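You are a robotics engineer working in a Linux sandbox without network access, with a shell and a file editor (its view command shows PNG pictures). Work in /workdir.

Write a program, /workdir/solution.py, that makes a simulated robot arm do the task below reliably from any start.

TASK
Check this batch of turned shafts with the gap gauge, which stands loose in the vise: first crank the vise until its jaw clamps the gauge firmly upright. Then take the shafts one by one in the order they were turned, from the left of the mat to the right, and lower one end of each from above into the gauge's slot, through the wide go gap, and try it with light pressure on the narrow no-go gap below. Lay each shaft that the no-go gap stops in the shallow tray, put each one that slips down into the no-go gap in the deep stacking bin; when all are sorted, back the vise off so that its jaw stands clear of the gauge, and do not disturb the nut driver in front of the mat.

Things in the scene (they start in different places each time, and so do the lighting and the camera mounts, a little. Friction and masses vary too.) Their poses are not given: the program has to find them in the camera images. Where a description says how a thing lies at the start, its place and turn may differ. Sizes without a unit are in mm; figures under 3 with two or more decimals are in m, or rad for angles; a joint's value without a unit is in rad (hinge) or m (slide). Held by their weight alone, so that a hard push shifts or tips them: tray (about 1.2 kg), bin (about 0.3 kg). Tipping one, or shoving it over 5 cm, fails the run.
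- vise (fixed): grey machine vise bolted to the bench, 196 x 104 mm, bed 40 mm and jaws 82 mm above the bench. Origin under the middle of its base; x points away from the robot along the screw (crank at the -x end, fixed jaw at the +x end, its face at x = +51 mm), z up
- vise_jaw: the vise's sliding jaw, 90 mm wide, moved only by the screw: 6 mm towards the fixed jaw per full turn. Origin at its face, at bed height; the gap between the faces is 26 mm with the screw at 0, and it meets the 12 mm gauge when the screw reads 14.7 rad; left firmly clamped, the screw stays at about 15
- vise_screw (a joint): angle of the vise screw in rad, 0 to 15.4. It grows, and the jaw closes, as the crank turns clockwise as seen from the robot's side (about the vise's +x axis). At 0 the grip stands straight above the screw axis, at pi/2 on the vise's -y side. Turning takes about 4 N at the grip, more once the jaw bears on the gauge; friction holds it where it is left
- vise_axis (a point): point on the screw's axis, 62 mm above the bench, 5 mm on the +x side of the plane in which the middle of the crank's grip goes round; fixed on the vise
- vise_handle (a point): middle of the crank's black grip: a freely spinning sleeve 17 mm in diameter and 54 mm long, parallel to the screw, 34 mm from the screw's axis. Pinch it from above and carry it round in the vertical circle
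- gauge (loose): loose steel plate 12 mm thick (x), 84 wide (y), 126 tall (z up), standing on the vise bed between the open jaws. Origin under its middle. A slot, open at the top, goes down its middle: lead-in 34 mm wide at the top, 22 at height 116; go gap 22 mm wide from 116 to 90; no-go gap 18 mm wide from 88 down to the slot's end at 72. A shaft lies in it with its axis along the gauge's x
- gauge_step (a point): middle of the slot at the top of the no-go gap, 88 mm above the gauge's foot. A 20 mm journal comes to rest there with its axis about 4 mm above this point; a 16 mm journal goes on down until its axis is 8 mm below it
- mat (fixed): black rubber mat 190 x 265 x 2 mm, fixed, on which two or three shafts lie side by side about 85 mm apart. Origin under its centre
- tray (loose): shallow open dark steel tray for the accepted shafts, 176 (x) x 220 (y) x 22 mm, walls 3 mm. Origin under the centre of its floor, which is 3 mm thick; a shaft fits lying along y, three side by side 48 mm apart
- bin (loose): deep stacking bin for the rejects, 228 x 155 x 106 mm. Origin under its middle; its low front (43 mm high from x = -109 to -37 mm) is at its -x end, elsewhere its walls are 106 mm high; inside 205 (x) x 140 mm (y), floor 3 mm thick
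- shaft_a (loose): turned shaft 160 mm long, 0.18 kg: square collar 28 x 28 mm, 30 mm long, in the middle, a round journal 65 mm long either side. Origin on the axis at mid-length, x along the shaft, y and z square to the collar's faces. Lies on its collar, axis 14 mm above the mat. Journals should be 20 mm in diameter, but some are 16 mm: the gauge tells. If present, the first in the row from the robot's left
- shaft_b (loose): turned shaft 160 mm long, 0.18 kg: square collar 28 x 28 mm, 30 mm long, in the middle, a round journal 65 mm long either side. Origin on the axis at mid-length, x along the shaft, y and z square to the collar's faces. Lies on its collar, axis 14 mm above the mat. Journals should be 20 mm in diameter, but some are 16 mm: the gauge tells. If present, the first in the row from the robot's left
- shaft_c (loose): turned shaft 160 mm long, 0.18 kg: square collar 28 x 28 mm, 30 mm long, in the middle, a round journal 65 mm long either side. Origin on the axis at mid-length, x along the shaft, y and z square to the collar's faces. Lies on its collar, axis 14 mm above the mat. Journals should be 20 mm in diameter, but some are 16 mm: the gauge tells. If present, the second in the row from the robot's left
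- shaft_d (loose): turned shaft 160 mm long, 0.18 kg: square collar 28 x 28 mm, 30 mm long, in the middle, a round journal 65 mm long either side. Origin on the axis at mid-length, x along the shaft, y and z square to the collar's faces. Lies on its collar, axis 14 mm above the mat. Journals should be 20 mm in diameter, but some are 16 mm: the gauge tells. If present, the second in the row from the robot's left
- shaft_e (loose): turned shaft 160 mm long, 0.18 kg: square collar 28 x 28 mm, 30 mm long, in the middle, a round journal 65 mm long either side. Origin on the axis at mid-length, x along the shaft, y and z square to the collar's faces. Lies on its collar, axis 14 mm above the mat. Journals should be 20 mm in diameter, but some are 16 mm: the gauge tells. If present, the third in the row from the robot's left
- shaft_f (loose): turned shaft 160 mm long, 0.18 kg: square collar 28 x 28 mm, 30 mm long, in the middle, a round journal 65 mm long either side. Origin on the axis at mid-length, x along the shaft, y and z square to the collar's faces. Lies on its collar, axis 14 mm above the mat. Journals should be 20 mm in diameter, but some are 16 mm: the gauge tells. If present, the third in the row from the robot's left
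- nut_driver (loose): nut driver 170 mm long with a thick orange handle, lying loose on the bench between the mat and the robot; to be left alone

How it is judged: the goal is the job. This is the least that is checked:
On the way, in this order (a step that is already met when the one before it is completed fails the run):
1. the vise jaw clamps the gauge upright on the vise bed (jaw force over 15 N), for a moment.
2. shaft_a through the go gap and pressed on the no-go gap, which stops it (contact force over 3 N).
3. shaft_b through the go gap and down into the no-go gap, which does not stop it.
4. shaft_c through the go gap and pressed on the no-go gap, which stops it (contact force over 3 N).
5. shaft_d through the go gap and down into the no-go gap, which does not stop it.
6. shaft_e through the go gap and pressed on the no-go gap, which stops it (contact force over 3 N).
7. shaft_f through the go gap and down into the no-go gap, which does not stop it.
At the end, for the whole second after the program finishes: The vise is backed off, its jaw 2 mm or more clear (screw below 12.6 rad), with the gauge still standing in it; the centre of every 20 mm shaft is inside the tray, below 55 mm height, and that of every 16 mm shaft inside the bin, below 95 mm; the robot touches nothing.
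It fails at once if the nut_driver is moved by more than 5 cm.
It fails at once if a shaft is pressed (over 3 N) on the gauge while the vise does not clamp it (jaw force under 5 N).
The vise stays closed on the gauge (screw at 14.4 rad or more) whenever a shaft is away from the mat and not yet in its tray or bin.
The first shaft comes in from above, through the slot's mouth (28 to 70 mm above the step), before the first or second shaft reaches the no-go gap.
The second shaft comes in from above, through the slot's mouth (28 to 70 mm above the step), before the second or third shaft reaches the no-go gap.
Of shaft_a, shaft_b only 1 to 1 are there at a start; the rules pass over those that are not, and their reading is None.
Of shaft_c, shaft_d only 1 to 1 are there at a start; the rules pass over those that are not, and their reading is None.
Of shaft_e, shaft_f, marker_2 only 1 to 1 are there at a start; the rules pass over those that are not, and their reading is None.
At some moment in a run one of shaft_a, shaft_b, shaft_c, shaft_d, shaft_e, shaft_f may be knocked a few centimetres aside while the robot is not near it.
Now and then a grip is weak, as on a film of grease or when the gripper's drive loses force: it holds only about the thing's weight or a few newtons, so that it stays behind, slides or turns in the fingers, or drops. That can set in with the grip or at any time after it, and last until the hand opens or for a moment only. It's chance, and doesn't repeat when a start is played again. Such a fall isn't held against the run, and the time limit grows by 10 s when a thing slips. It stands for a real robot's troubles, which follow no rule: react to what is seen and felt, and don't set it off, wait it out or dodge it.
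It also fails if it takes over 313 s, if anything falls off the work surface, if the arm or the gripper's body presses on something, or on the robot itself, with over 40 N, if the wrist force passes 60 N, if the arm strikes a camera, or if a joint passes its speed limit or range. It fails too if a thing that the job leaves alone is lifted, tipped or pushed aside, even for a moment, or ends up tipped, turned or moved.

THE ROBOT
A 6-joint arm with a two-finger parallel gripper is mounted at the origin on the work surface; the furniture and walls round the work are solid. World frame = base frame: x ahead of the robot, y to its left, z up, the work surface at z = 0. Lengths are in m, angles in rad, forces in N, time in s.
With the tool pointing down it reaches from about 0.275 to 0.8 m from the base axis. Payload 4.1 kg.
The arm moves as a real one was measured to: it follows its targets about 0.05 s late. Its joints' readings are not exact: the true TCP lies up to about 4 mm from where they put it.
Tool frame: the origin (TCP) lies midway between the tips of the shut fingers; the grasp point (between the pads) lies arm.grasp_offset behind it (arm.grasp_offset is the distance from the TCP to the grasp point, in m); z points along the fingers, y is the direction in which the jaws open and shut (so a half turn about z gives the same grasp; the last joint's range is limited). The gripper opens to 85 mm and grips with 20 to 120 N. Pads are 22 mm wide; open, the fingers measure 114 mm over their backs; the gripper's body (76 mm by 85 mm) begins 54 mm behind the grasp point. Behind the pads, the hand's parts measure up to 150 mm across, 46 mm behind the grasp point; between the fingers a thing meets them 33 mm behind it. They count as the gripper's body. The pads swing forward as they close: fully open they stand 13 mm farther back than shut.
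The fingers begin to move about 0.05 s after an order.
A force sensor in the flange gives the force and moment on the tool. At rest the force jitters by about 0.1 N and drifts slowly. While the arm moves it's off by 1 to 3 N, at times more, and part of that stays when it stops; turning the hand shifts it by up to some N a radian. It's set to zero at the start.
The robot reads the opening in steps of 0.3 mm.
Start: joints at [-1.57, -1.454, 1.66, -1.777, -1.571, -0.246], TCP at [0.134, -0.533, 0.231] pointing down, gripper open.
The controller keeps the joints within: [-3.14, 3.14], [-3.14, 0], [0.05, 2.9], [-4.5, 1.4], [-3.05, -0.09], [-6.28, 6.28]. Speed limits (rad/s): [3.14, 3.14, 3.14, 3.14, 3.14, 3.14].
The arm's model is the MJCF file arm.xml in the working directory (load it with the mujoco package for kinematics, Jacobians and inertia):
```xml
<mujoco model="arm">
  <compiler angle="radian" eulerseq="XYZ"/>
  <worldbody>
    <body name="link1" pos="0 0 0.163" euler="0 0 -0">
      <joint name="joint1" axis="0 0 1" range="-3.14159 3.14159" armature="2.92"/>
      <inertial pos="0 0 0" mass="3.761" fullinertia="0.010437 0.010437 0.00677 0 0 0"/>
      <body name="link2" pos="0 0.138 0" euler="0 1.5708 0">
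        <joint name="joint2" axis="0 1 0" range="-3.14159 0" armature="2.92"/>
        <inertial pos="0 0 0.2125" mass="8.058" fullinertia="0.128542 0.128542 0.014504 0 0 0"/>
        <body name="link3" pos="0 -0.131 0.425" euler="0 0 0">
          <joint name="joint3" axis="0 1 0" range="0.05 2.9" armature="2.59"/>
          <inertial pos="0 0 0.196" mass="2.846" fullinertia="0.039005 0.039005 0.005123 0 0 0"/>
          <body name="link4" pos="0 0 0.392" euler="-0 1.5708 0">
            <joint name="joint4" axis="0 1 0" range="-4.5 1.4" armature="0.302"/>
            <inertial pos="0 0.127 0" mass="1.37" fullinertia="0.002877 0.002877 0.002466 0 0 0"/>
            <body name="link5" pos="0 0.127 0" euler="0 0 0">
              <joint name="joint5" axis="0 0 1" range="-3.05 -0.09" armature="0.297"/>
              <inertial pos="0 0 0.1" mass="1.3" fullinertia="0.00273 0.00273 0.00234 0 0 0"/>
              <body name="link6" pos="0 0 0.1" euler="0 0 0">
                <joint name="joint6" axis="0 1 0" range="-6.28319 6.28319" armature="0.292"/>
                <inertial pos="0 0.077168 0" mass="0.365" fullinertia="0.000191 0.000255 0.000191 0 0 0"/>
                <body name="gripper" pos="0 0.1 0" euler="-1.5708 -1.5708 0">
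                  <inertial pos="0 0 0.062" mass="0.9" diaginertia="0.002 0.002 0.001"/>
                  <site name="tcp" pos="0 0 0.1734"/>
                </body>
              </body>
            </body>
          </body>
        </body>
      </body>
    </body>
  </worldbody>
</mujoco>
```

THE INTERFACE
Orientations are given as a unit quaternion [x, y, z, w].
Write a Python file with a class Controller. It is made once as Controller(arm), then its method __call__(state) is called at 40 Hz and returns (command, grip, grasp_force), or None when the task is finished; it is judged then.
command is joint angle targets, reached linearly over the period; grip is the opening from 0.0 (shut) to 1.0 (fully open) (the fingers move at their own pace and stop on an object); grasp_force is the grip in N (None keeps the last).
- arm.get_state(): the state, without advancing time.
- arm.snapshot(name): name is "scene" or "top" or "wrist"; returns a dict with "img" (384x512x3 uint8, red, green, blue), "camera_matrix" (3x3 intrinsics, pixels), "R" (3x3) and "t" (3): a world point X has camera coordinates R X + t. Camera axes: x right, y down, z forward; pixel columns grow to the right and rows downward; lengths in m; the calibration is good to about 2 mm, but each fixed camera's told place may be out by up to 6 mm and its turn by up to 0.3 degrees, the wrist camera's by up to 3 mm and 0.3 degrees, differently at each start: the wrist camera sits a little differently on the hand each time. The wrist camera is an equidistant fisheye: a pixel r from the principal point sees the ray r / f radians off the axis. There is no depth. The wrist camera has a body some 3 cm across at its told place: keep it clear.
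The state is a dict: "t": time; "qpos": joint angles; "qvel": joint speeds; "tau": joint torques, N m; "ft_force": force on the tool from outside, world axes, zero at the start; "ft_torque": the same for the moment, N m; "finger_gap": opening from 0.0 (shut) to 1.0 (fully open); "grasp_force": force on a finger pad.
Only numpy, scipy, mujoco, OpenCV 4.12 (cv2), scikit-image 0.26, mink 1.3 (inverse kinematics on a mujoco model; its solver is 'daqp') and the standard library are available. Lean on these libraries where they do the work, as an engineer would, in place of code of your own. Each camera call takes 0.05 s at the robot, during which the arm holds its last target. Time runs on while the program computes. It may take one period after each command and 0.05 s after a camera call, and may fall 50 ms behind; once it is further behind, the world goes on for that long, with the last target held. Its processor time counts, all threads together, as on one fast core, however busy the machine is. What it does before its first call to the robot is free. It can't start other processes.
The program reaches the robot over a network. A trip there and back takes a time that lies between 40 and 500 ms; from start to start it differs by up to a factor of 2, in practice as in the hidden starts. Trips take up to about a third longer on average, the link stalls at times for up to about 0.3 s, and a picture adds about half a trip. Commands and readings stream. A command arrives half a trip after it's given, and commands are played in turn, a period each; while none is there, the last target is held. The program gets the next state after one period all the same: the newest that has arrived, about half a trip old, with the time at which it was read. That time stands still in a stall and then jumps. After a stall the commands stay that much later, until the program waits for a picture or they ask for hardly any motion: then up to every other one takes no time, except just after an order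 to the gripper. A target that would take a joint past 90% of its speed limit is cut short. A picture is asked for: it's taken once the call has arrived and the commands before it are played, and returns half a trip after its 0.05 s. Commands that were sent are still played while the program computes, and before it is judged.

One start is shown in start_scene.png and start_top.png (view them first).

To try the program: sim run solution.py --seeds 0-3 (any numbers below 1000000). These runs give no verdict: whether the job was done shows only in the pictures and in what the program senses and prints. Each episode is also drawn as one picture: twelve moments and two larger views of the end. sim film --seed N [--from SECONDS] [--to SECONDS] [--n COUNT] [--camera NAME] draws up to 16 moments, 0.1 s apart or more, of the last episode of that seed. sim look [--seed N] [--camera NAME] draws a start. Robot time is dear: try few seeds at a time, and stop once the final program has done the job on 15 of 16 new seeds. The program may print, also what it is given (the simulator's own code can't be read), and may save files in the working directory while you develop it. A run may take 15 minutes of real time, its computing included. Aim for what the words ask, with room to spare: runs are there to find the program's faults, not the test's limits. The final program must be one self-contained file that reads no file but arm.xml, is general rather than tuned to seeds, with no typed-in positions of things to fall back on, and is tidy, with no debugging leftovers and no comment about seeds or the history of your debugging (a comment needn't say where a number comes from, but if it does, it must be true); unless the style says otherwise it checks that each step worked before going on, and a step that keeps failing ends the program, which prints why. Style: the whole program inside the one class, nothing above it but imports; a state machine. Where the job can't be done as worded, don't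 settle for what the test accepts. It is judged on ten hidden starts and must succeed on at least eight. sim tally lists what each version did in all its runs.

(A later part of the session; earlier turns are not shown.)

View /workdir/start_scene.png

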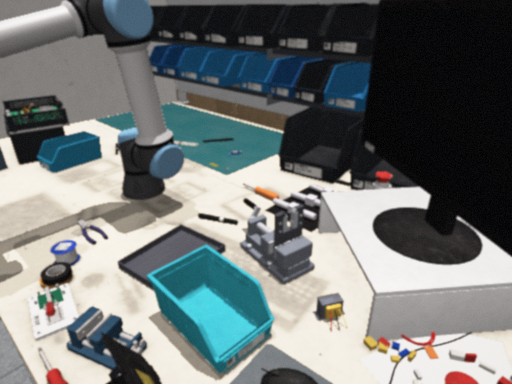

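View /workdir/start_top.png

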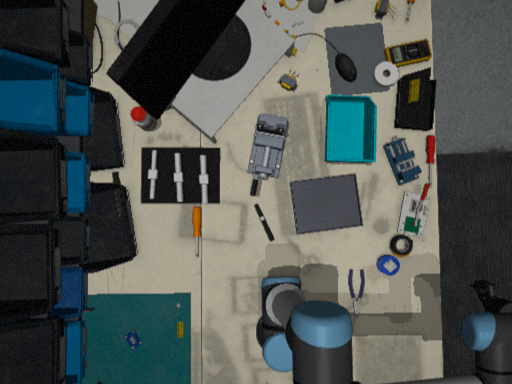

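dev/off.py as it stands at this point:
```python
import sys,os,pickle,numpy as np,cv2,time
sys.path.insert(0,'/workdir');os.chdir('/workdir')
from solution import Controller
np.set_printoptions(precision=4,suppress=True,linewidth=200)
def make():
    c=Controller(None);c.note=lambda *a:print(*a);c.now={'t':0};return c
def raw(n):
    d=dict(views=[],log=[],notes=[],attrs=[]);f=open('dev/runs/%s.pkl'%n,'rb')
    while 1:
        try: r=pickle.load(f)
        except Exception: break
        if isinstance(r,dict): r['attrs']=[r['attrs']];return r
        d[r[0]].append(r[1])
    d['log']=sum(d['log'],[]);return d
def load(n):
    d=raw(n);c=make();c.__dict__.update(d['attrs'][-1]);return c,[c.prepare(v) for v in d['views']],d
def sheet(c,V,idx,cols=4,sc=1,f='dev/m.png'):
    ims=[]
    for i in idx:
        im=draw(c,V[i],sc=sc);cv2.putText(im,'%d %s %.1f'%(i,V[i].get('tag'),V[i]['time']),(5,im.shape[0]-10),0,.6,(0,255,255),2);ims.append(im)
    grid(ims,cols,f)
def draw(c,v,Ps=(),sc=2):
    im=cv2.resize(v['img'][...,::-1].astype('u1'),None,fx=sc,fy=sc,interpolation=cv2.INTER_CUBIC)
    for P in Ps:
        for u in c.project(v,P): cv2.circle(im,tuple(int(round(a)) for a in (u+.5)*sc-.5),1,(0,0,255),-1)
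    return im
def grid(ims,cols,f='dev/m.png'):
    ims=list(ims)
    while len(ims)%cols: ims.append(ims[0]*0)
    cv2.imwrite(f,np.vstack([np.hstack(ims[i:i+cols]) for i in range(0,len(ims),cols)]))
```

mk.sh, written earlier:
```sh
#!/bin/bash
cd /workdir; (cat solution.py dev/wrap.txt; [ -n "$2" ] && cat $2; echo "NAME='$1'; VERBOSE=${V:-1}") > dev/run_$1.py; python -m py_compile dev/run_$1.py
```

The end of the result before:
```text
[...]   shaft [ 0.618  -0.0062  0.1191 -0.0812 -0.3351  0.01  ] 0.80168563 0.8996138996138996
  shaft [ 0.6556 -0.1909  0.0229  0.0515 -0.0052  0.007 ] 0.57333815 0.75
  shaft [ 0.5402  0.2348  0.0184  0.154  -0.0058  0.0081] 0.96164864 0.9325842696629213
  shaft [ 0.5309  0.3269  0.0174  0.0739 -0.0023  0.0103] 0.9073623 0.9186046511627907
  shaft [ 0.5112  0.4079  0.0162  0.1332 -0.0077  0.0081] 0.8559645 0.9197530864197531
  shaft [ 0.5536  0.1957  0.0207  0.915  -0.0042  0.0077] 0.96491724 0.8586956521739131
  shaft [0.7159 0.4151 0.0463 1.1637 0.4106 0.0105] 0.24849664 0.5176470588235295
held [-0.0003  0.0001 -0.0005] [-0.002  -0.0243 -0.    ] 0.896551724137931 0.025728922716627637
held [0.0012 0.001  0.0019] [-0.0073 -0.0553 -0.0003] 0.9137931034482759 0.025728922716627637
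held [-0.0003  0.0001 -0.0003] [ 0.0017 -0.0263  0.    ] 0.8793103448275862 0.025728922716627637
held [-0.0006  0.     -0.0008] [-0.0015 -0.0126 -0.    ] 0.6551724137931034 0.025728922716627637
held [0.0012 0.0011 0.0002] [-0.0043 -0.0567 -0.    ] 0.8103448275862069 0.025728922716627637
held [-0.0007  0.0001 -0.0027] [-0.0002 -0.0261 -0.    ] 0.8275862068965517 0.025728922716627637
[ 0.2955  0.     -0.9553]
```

```bash
cd /workdir; cat > dev/notes.py <<'E'
from off import *
for n in sys.argv[1:]:
    print('##',n)
    for t in raw(n)['notes']:
        if '  shaft [' not in t or os.environ.get('ALL'): print(t.replace('np.float64','').replace('array',''))
E
V=0 dev/mk.sh r1 && sim run dev/run_r1.py --seeds 8 && sim run dev/run_r1.py --seeds 5; python dev/notes.py r1_0
```

```text
seed 8: ran (161.28 s, 4.62 s of it while the program computed)
  peaks (forces smoothed over 0.04 s; joint_speed as a share of its limit): {'wrist_N': 35.49, 'joint_speed': 0.54}
  printed:
    LOG r1_0
      34.0 s  gauge clamped: screw at 14.95 rad, 34 N at the grip
      56.8 s  axis at 131.2 mm: the no-go gap stops the shaft
      65.8 s  the shaft is in the tray
      75.7 s  the collar was hemmed in: moving the shaft to a free place
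     102.3 s  axis at 131.4 mm: the no-go gap stops the shaft
     111.3 s  the shaft is in the tray
     133.4 s  axis at 119.9 mm: the no-go gap passes the shaft
     140.3 s  the shaft is in the bin
     159.9 s  vise backed off: screw at 11.30 rad
     159.9 s  all shafts are sorted and the gauge is free
seed 8 drawn, picture: /workdir/pics/film_11_8.png
1 run
seed 5: ran (155.25 s, 3.63 s of it while the program computed)
  peaks (forces smoothed over 0.04 s; joint_speed as a share of its limit): {'wrist_N': 35.89, 'joint_speed': 0.52}
  printed:
    LOG r1_1
      30.9 s  gauge clamped: screw at 14.95 rad, 34 N at the grip
      58.0 s  axis at 119.5 mm: the no-go gap passes the shaft
      64.9 s  the shaft is in the bin
      84.6 s  axis at 131.2 mm: the no-go gap stops the shaft
      94.2 s  the shaft is in the tray
     117.2 s  axis at 119.7 mm: the no-go gap passes the shaft
     124.3 s  the shaft is in the bin
     142.4 s  unclamp: the jaw is not clear yet: screw at 13.47 rad
     153.8 s  vise backed off: screw at 11.37 rad
     153.8 s  all shafts are sorted and the gauge is free
seed 5 drawn, picture: /workdir/pics/film_12_5.png
1 run
## r1_0
   0.2 [0] layout [ 0.644 -0.135  0.     0.   ] [0.459  0.3151 0.     0.2618] [ 0.392 -0.168  0.     0.   ] [ 0.5675  0.0683  0.     -0.1047]
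   7.3 [3] camera [ 0.0013  0.0012 -0.0007] 0.8448
   7.3 [3] vise [ 0.5682  0.069   0.0017 -0.1098] 0.8911
   7.3 [3] screw 3.8681 3.5738 1.0
  29.4 [3] crank 15.0206 33.6211 [-2.1381  0.3502  0.1387] [-0.0019  0.0012  0.0015] 0.0151
  34.0 [6] screw 14.9472 14.9818 0.9762
  34.0 [6] gauge -0.006 -0.0003 0.9091
  34.0 [6] == gauge clamped: screw at 14.95 rad, 34 N at the grip
  36.5 [8] tray [ 0.3938 -0.1734  0.0006  0.0299] 0.8974
  37.8 [9] bin [ 0.6517 -0.1358  0.0033  0.0178] 1.0
  42.5 [12] pick [0.447  0.4072 0.0184 0.2019 0.0031 0.0102] 0.9674 0.9891
  42.5 [12] grasp (0.004, 0.004, (([0.447 , 0.4072, 0.0097]), ([0.2019, 0.    , 0.    ]), 0.046, (0.0)))
  46.2 [12] gripped 0.026 [-1.4169 -0.4613  4.8204] False
  49.5 [13] held [0.0002 0.0003 0.0005] [-0.0012 -0.02   -0.    ] 0.8621 0.026
  49.5 [13] gauge -0.0061 -0.0004 0.8636
  55.6 [13] pressed True 0.1312 [-2.4639  1.1246  7.6336] 0.0002
  56.8 [13] == axis at 131.2 mm: the no-go gap stops the shaft
  56.8 [13] room (([ 0.3454, -0.1598,  0.0187]), ((-1.5408520389428368), 0, 0.0)) 0.003
  59.1 [14] held [0.0002 0.0002 0.0003] [-0.0037 -0.0319  0.    ] 0.8276 0.026
  61.7 [14] laid True [ 0.0001 -0.     -0.0002] [ 0.4414 -0.1745  1.3865]
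  65.8 [16] tray [ 0.3921 -0.1735 -0.0044  0.0342] 0.8969
  65.8 [16] == the shaft is in the tray
  70.6 [19] pick [ 0.453   0.3213  0.0194  0.4778 -0.0049  0.0101] 0.9746 0.9674
  70.6 [19] grasp (0.0005300000000000001, 0.004, (([0.427 , 0.3063, 0.0108]), ([ 0.4778,  0.    , -0.2   ]), (0.03117777073514817), (-0.03)))
  74.2 [19] gripped 0.0167 [-3.3449 -0.3242  5.8716] False
  75.7 [19] == the collar was hemmed in: moving the shaft to a free place
  75.7 [19] room (([0.4364, 0.3608, 0.0177]), ((0.2617993877991494), 0, 0)) 0.018
  88.0 [23] pick [0.4363 0.3635 0.0191 0.2798 0.007  0.0101] 0.9538 0.9783
  88.0 [23] grasp (0.004, 0.004, (([0.4363, 0.3635, 0.0097]), ([0.2798, 0.    , 0.    ]), 0.046, (0.0)))
  91.9 [23] gripped 0.026 [-2.5786 -0.3789  6.0655] False
  95.1 [24] held [0.0018 0.0002 0.0037] [-0.0017  0.0503 -0.    ] 0.6379 0.026
  95.1 [24] gauge -0.0061 -0.0003 0.9091
 101.2 [24] pressed True 0.1314 [-1.2805  1.343   7.3927] 0.0003
 102.3 [24] == axis at 131.4 mm: the no-go gap stops the shaft
 102.3 [24] room (([ 0.3926, -0.1885,  0.0187]), ((-1.53657169618838), 0, 0.0)) 0.0014
 104.7 [25] held [-0.001  -0.0003 -0.0003] [ 0.0032 -0.028  -0.    ] 0.8966 0.026
 107.2 [25] laid True [0.     0.     0.0002] [0.0363 0.3906 0.3258]
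 111.3 [27] tray [ 0.392  -0.1735 -0.0046  0.0316] 0.9436
 111.3 [27] == the shaft is in the tray
 116.3 [30] pick [ 0.4822  0.2959  0.0202  0.5268 -0.0021  0.008 ] 0.9674 0.9891
 116.3 [30] grasp (0.004, 0.004, (([0.4822, 0.2959, 0.0097]), ([0.5268, 0.    , 0.    ]), 0.046, (0.0)))
 120.3 [30] gripped 0.026 [-3.2313  0.0959  7.0713] False
 123.2 [31] held [-0.0005  0.      0.0002] [ 0.0015 -0.014  -0.    ] 0.8276 0.026
 123.2 [31] gauge -0.0062 -0.0003 0.8864
 132.1 [31] pressed True 0.1199 [-1.7622  0.3029  7.894 ] 0.0
 133.4 [31] == axis at 119.9 mm: the no-go gap passes the shaft
 134.8 [32] held [-0.0008  0.0001 -0.0003] [ 0.0001 -0.0098 -0.    ] 0.7931 0.026
 137.8 [32] laid False [-0.0001  0.      0.0101] [ 0.2429 -0.0132 -0.1979]
 140.3 [33] bin [ 0.6517 -0.136   0.0032  0.018 ] 1.0
 140.3 [33] cover 1.0186
 140.3 [33] == the shaft is in the bin
 155.6 [35] crank 11.3932 -3.5681 [-1.2643 -4.9472 -2.1232] [ 0.0005  0.0025 -0.0055] 0.0151
 159.9 [38] screw 11.2967 11.2019 0.9881
 159.9 [38] gauge -0.0061 -0.0002 0.9091
 159.9 [38] == vise backed off: screw at 11.30 rad
 159.9 [38] == all shafts are sorted and the gauge is free
```

View /workdir/pics/film_12_5.png

```bash
cd /workdir; python dev/notes.py r1_1 | grep -E 'crank|screw|pick|grasp|laid|cover|pressed'; cat > dev/lg.py <<'E'
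from off import *
L=raw(sys.argv[1])['log'];a,b,k=map(float,sys.argv[2:5])
for l in [l for l in L if a<=l[1]<=b][::int(k)]: print(l[0],'%.2f'%l[1],(np.array(l[2:5])*1000).round(1),((np.array(l[5:8])-l[2:5])*1000).round(1),np.round(l[8:11],1),np.round(l[14:],1))
E
python dev/lg.py r1_1 128.5 137.5 10; python dev/lg.py r1_0 143 156 20
```

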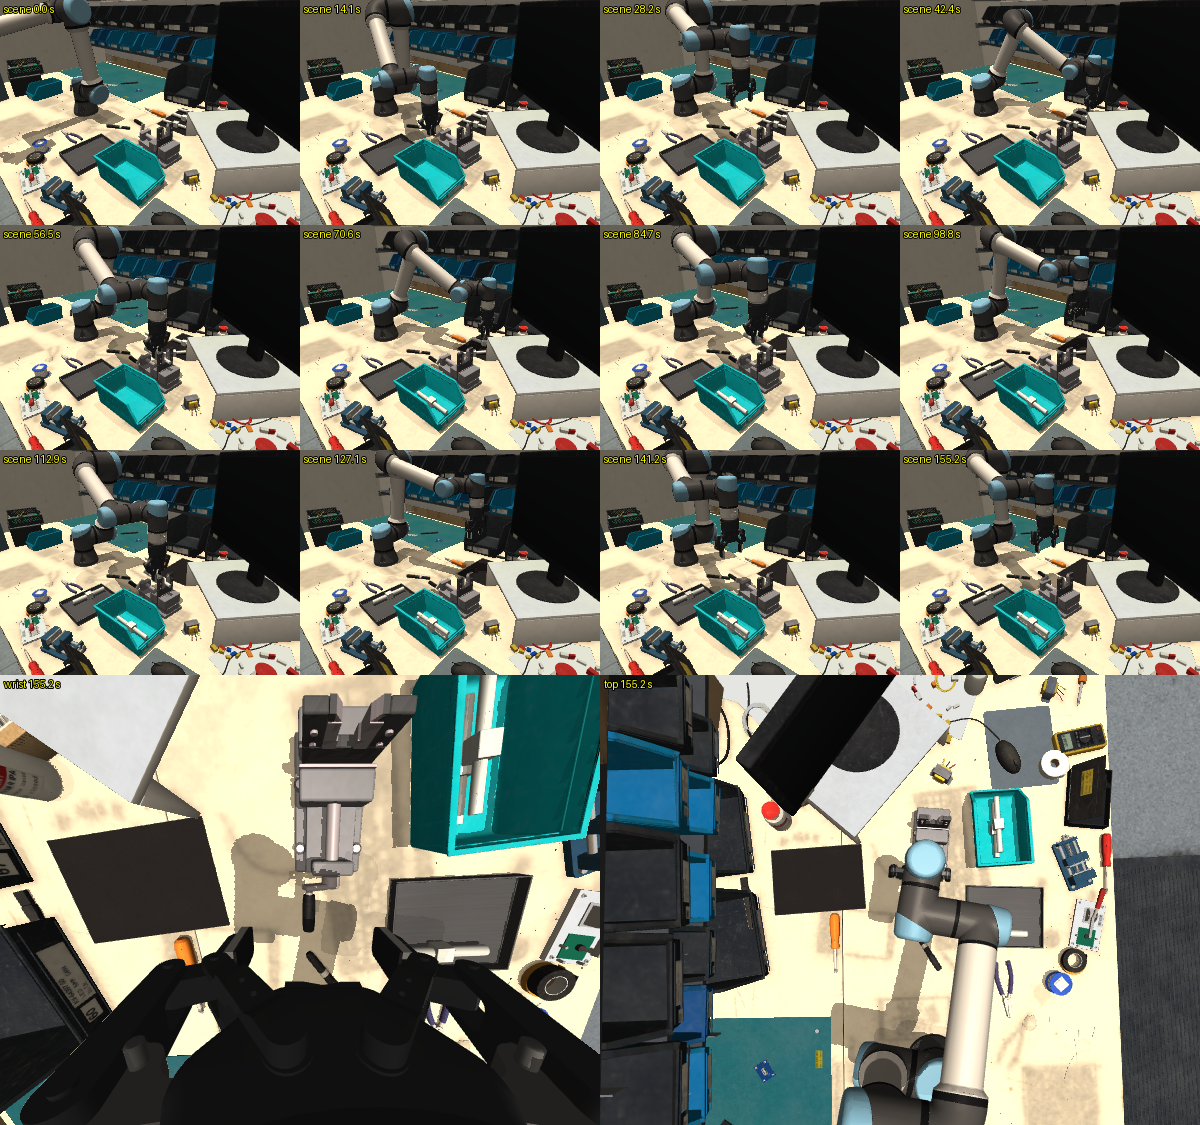

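```text
   7.2 [3] screw 6.0384 5.7679 1.0
  26.2 [3] crank 15.0125 34.339 [-1.9983  0.0997 -0.0712] [-0.0019  0.0012  0.0007] 0.0151
  30.9 [6] screw 14.9492 15.0467 1.0
  30.9 [6] == gauge clamped: screw at 14.95 rad, 34 N at the grip
  40.0 [12] pick [ 0.5125  0.4074  0.019   0.1333 -0.0062  0.008 ] 0.9746 1.0
  40.0 [12] grasp (0.004, 0.004, (([0.5125, 0.4074, 0.0104]), ([0.1333, 0.    , 0.    ]), 0.046, (0.0)))
  56.7 [13] pressed True 0.1195 [-1.5422 -0.2772  8.1127] -0.0
  62.4 [14] laid False [-0.0001  0.0001  0.0103] [ 0.1613 -0.0768  0.2145]
  64.9 [15] cover 0.9962
  69.8 [18] pick [ 0.5319  0.3269  0.0198  0.0735 -0.0059  0.01  ] 0.9819 0.9891
  69.8 [18] grasp (0.004, 0.004, (([0.5319, 0.3269, 0.0104]), ([0.0735, 0.    , 0.    ]), 0.046, (0.0)))
  83.4 [19] pressed True 0.1312 [-2.1329 -0.0076  7.5072] -0.0
  89.8 [20] laid True [-0.0001  0.0001 -0.0001] [ 0.1293  0.7817 -0.0318]
  99.6 [25] pick [ 0.5534  0.1959  0.0222  0.9158 -0.0124  0.0077] 0.9167 0.9239
  99.6 [25] grasp (0.004, 0.004, (([0.5534, 0.1959, 0.0104]), ([0.9158, 0.    , 0.    ]), 0.046, (0.0)))
 115.9 [26] pressed True 0.1197 [-1.6026 -0.0201  7.563 ] -0.0
 121.8 [27] laid True [ 0.0001 -0.0001  0.029 ] [-0.2137  0.0045  0.0816]
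 124.3 [28] cover 1.33
 137.5 [30] crank 13.6579 -6.1741 [ 3.8002 11.1096 -5.9123] [ 0.0007  0.0018 -0.001 ] 0.0151
 142.4 [33] screw 13.4675 13.4691 1.0
 142.4 [33] == unclamp: the jaw is not clear yet: screw at 13.47 rad
 149.3 [33] crank 11.4059 -3.7852 [1.0223 2.6724 1.1941] [0.0001 0.0006 0.0015] 0.0151
 153.8 [36] screw 11.3655 11.189 1.0
 153.8 [36] == vise backed off: screw at 11.37 rad
unclamp 128.53 [483.4 331.7 189.4] [ -1.6 -47.2  -0.5] [-0.6  1.5  2. ] [85.1  0. ]
unclamp 128.77 [481.  259.8 188.5] [ -2.1 -62.4  -0.8] [0.2 0.7 1.9] [85.1  0. ]
unclamp 129.03 [477.9 166.6 187.4] [ -2.1 -59.9  -0.8] [0.6 0.9 1.4] [85.1  0. ]
unclamp 129.26 [475.1  84.2 186.3] [ -1.9 -53.7  -0.7] [0.4 0.8 1.8] [85.1  0. ]
unclamp 129.52 [472.7  13.  185.4] [ -0.9 -26.4  -0.4] [-0.5  0.1  1.6] [85.1  0. ]
unclamp 129.77 [471.6 -17.6 185. ] [ -0.   -0.2 -12. ] [ 0.3 -0.4  2. ] [85.1  0. ]
unclamp 130.02 [471.8 -17.9 160.1] [ -0.2   0.1 -40.2] [0.8 0.5 2.4] [56.4  0. ]
unclamp 130.27 [471.6 -17.8 101.8] [ -0.   -0.  -35.1] [0.5 0.4 1.2] [40.  0.]
unclamp 130.52 [471.3 -17.8  57.8] [ 0.3 -0.1 -3.1] [-0.7  0.7  0.4] [40.  0.]
unclamp 130.77 [471.6 -17.8  54.7] [ 0.  -0.  -0.6] [-0.1 -0.1  0.1] [40.  0.]
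unclamp 131.02 [471.6 -17.8  52.3] [-0.   0.  -4.4] [-0.   0.3  0. ] [40.  0.]
unclamp 131.27 [471.6 -17.8  46. ] [-0.  -0.  -4.4] [-0.4  0.1 -0.1] [40.  0.]
unclamp 131.52 [471.6 -17.8  39.7] [-0.   0.  -4.4] [-0.1  0.1  0.2] [40.  0.]
unclamp 131.77 [471.6 -17.8  33.5] [ 0.  -0.  -4.4] [0.  0.2 0. ] [40.  0.]
unclamp 132.02 [471.6 -17.8  27.2] [-0.  -0.  -2.5] [ 0.1 -0.4  0.1] [40.  0.]
unclamp 132.27 [471.6 -17.8  24.7] [ 0. -0.  0.] [ 0.3 -0.2 -0.1] [40.  0.]
unclamp 132.52 [471.6 -17.8  24.7] [-0.  0. -0.] [ 0.1  0.1 -0.3] [31.8  0. ]
unclamp 132.77 [471.3 -19.7  24.8] [ 0.3  1.8 -0.1] [ -5.8 -18.5   0.1] [15.1 62.5]
unclamp 133.02 [471.3 -19.8  24.8] [-0.   0.6  0.2] [ -4.3 -15.6  -0.2] [15.1 62.4]
unclamp 133.27 [471.1 -20.3  25.1] [-0.  -0.2  0.5] [ 2.2 -6.2 -6.4] [15.1 61.6]
unclamp 133.52 [471.1 -20.9  25.5] [ 0.2 -0.8  0.8] [ 2.5  0.1 -6.4] [15.1 61.7]
unclamp 133.64 [471.1 -21.3  25.9] [ 0.1 -1.3  1.4] [ 1.4  2.2 -5. ] [15.1 61.8]
unclamp 134.03 [471.1 -21.9  26.5] [ 0.1 -1.6  1.9] [ 1.   3.1 -4.2] [15.1 62. ]
unclamp 134.27 [471.  -22.6  27.6] [ 0.1 -1.6  2. ] [ 0.7  4.  -3.7] [15.1 62. ]
unclamp 134.52 [471.  -23.3  28.7] [ 0.1 -1.6  2.1] [ 0.5  5.  -3.6] [15.1 62.1]
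unclamp 134.77 [470.9 -24.   29.8] [ 0.1 -1.4  2.2] [ 0.4  5.2 -2.8] [15.1 62.1]
unclamp 135.02 [470.9 -24.6  31.1] [ 0.1 -1.3  2.2] [ 0.2  5.2 -3.4] [15.1 62.1]
unclamp 135.27 [470.8 -25.1  32.3] [ 0.1 -1.2  2.3] [ 0.2  5.  -3.8] [15.1 62.1]
unclamp 135.52 [470.8 -25.6  33.6] [ 0.2 -1.1  2.3] [ 0.8  5.  -3.8] [15.1 62. ]
unclamp 135.77 [470.7 -26.   34.9] [ 0.2 -1.   2.3] [ 0.8  4.3 -4.5] [15.1 62. ]
unclamp 136.02 [470.7 -26.4  36.3] [ 0.2 -1.   2.6] [ 0.5  4.2 -4.5] [15.1 62. ]
unclamp 136.27 [470.7 -26.7  37.6] [ 0.2 -1.5  5.4] [ 0.6  4.2 -4.8] [15.1 62. ]
unclamp 136.52 [470.6 -27.2  40. ] [ 0.2 -1.3  9.4] [ 0.7  4.6 -4.7] [15.1 62. ]
unclamp 136.77 [470.6 -27.8  45.5] [ 0.4  0.2 10.2] [ 1.6  7.2 -5.2] [15.1 61.9]
unclamp 137.02 [470.6 -27.2  51.9] [0.6 2.1 9.9] [ 2.8  8.9 -7.5] [15.1 61.8]
unclamp 137.27 [470.8 -25.5  58. ] [0.9 3.9 9.3] [ 3.3  9.4 -9.7] [15.1 61.6]
choose 143.03 [414.6 320.4 190.1] [ 2.9 29.1 -0.1] [ 0.4 -0.4  1.3] [85.1  0. ]
unclamp 143.89 [419.1 365.  190. ] [ -0.2 -12.3  -0.2] [0.4 0.2 1.7] [85.1  0. ]
unclamp 144.39 [417.8 257.9 188.2] [ -0.7 -58.1  -1. ] [0.4 0.2 1.3] [85.1  0. ]
unclamp 144.89 [415.9  91.  185.5] [ -0.3 -25.5  -0.5] [ 0.8 -0.8  1. ] [85.1  0. ]
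unclamp 145.39 [415.8  62.2 151.2] [ -0.2   0.  -37.8] [-0.2 -0.5  2. ] [50.1  0. ]
unclamp 145.89 [415.2  62.3  54.5] [ 0.4 -0.  -0.5] [-0.4 -0.1 -0.3] [40.  0.]
unclamp 146.39 [415.6  62.2  50.5] [-0. -0. -4.] [0.4 0.  0.1] [40.  0.]
unclamp 146.90 [415.6  62.2  37.8] [-0.   0.  -3.7] [-0.   0.2 -0.4] [40.  0.]
unclamp 147.39 [415.6  62.2  25.5] [-0.   0.  -1.5] [-0.2  0.2  0. ] [40.  0.]
unclamp 147.90 [415.5  62.1  24. ] [0.1 0.2 0. ] [ -5.7 -14.4   0.4] [20.5  7.8]
unclamp 148.39 [415.1  60.3  24.1] [0.  0.2 0.4] [ -1.2 -11.3  -2.8] [15.3 62.1]
unclamp 148.89 [415.   58.9  25.1] [ 0.2 -0.8  0.8] [ 1.3  1.7 -5.4] [15.1 61.9]
unclamp 149.39 [414.9  57.3  27.2] [ 0.2 -0.9  0.9] [ 0.5  4.7 -3.4] [15.1 62.2]
unclamp 149.89 [414.7  56.1  29.6] [ 0.2 -0.8  1. ] [ 0.4  4.8 -3.5] [15.1 62.2]
unclamp 150.39 [414.6  55.   32.1] [ 0.2 -0.8  1. ] [ 0.7  4.7 -4.1] [15.1 62.1]
unclamp 150.89 [414.5  54.1  34.7] [ 0.2 -0.7  1.1] [ 0.4  4.5 -4.5] [15.1 62.1]
unclamp 151.39 [414.4  53.4  37.3] [ 0.2 -0.9  2. ] [ 1.   4.4 -5. ] [15.1 62.1]
unclamp 151.89 [414.3  52.5  46.8] [ 0.4 -0.4  4.4] [ 1.9  7.7 -6.8] [15.1 62. ]
unclamp 152.40 [414.7  55.7  59.3] [0.7 1.1 3.9] [  3.1   8.  -10.7] [15.1 61.6]
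unclamp 152.89 [415.5  62.9  69.3] [1.  2.7 3.2] [  1.5   3.7 -11.6] [15.1 61.3]
unclamp 153.40 [416.8  73.5  76.2] [1.1 3.6 1.9] [  0.2  -1.3 -10.7] [15.1 61.4]
unclamp 153.89 [418.2  85.5  78.8] [1.  4.3 0.4] [-0.7 -5.  -8.1] [15.1 61.7]
unclamp 154.39 [419.7  97.9  76.9] [ 0.8  4.2 -1.2] [-1.7 -5.7 -4.7] [15.1 62. ]
unclamp 154.89 [421.  108.8  70.7] [ 0.5  3.4 -2.6] [-2.1 -7.  -2.1] [15.1 62.4]
unclamp 155.39 [421.9 116.8  60.9] [ 0.2  2.2 -3.6] [-1.7 -6.5  0.3] [15.1 62.6]
unclamp 155.89 [422.2 118.8  56.3] [-0.  0. -0.] [-0.1  0.1 -0.2] [37.2  0. ]
```

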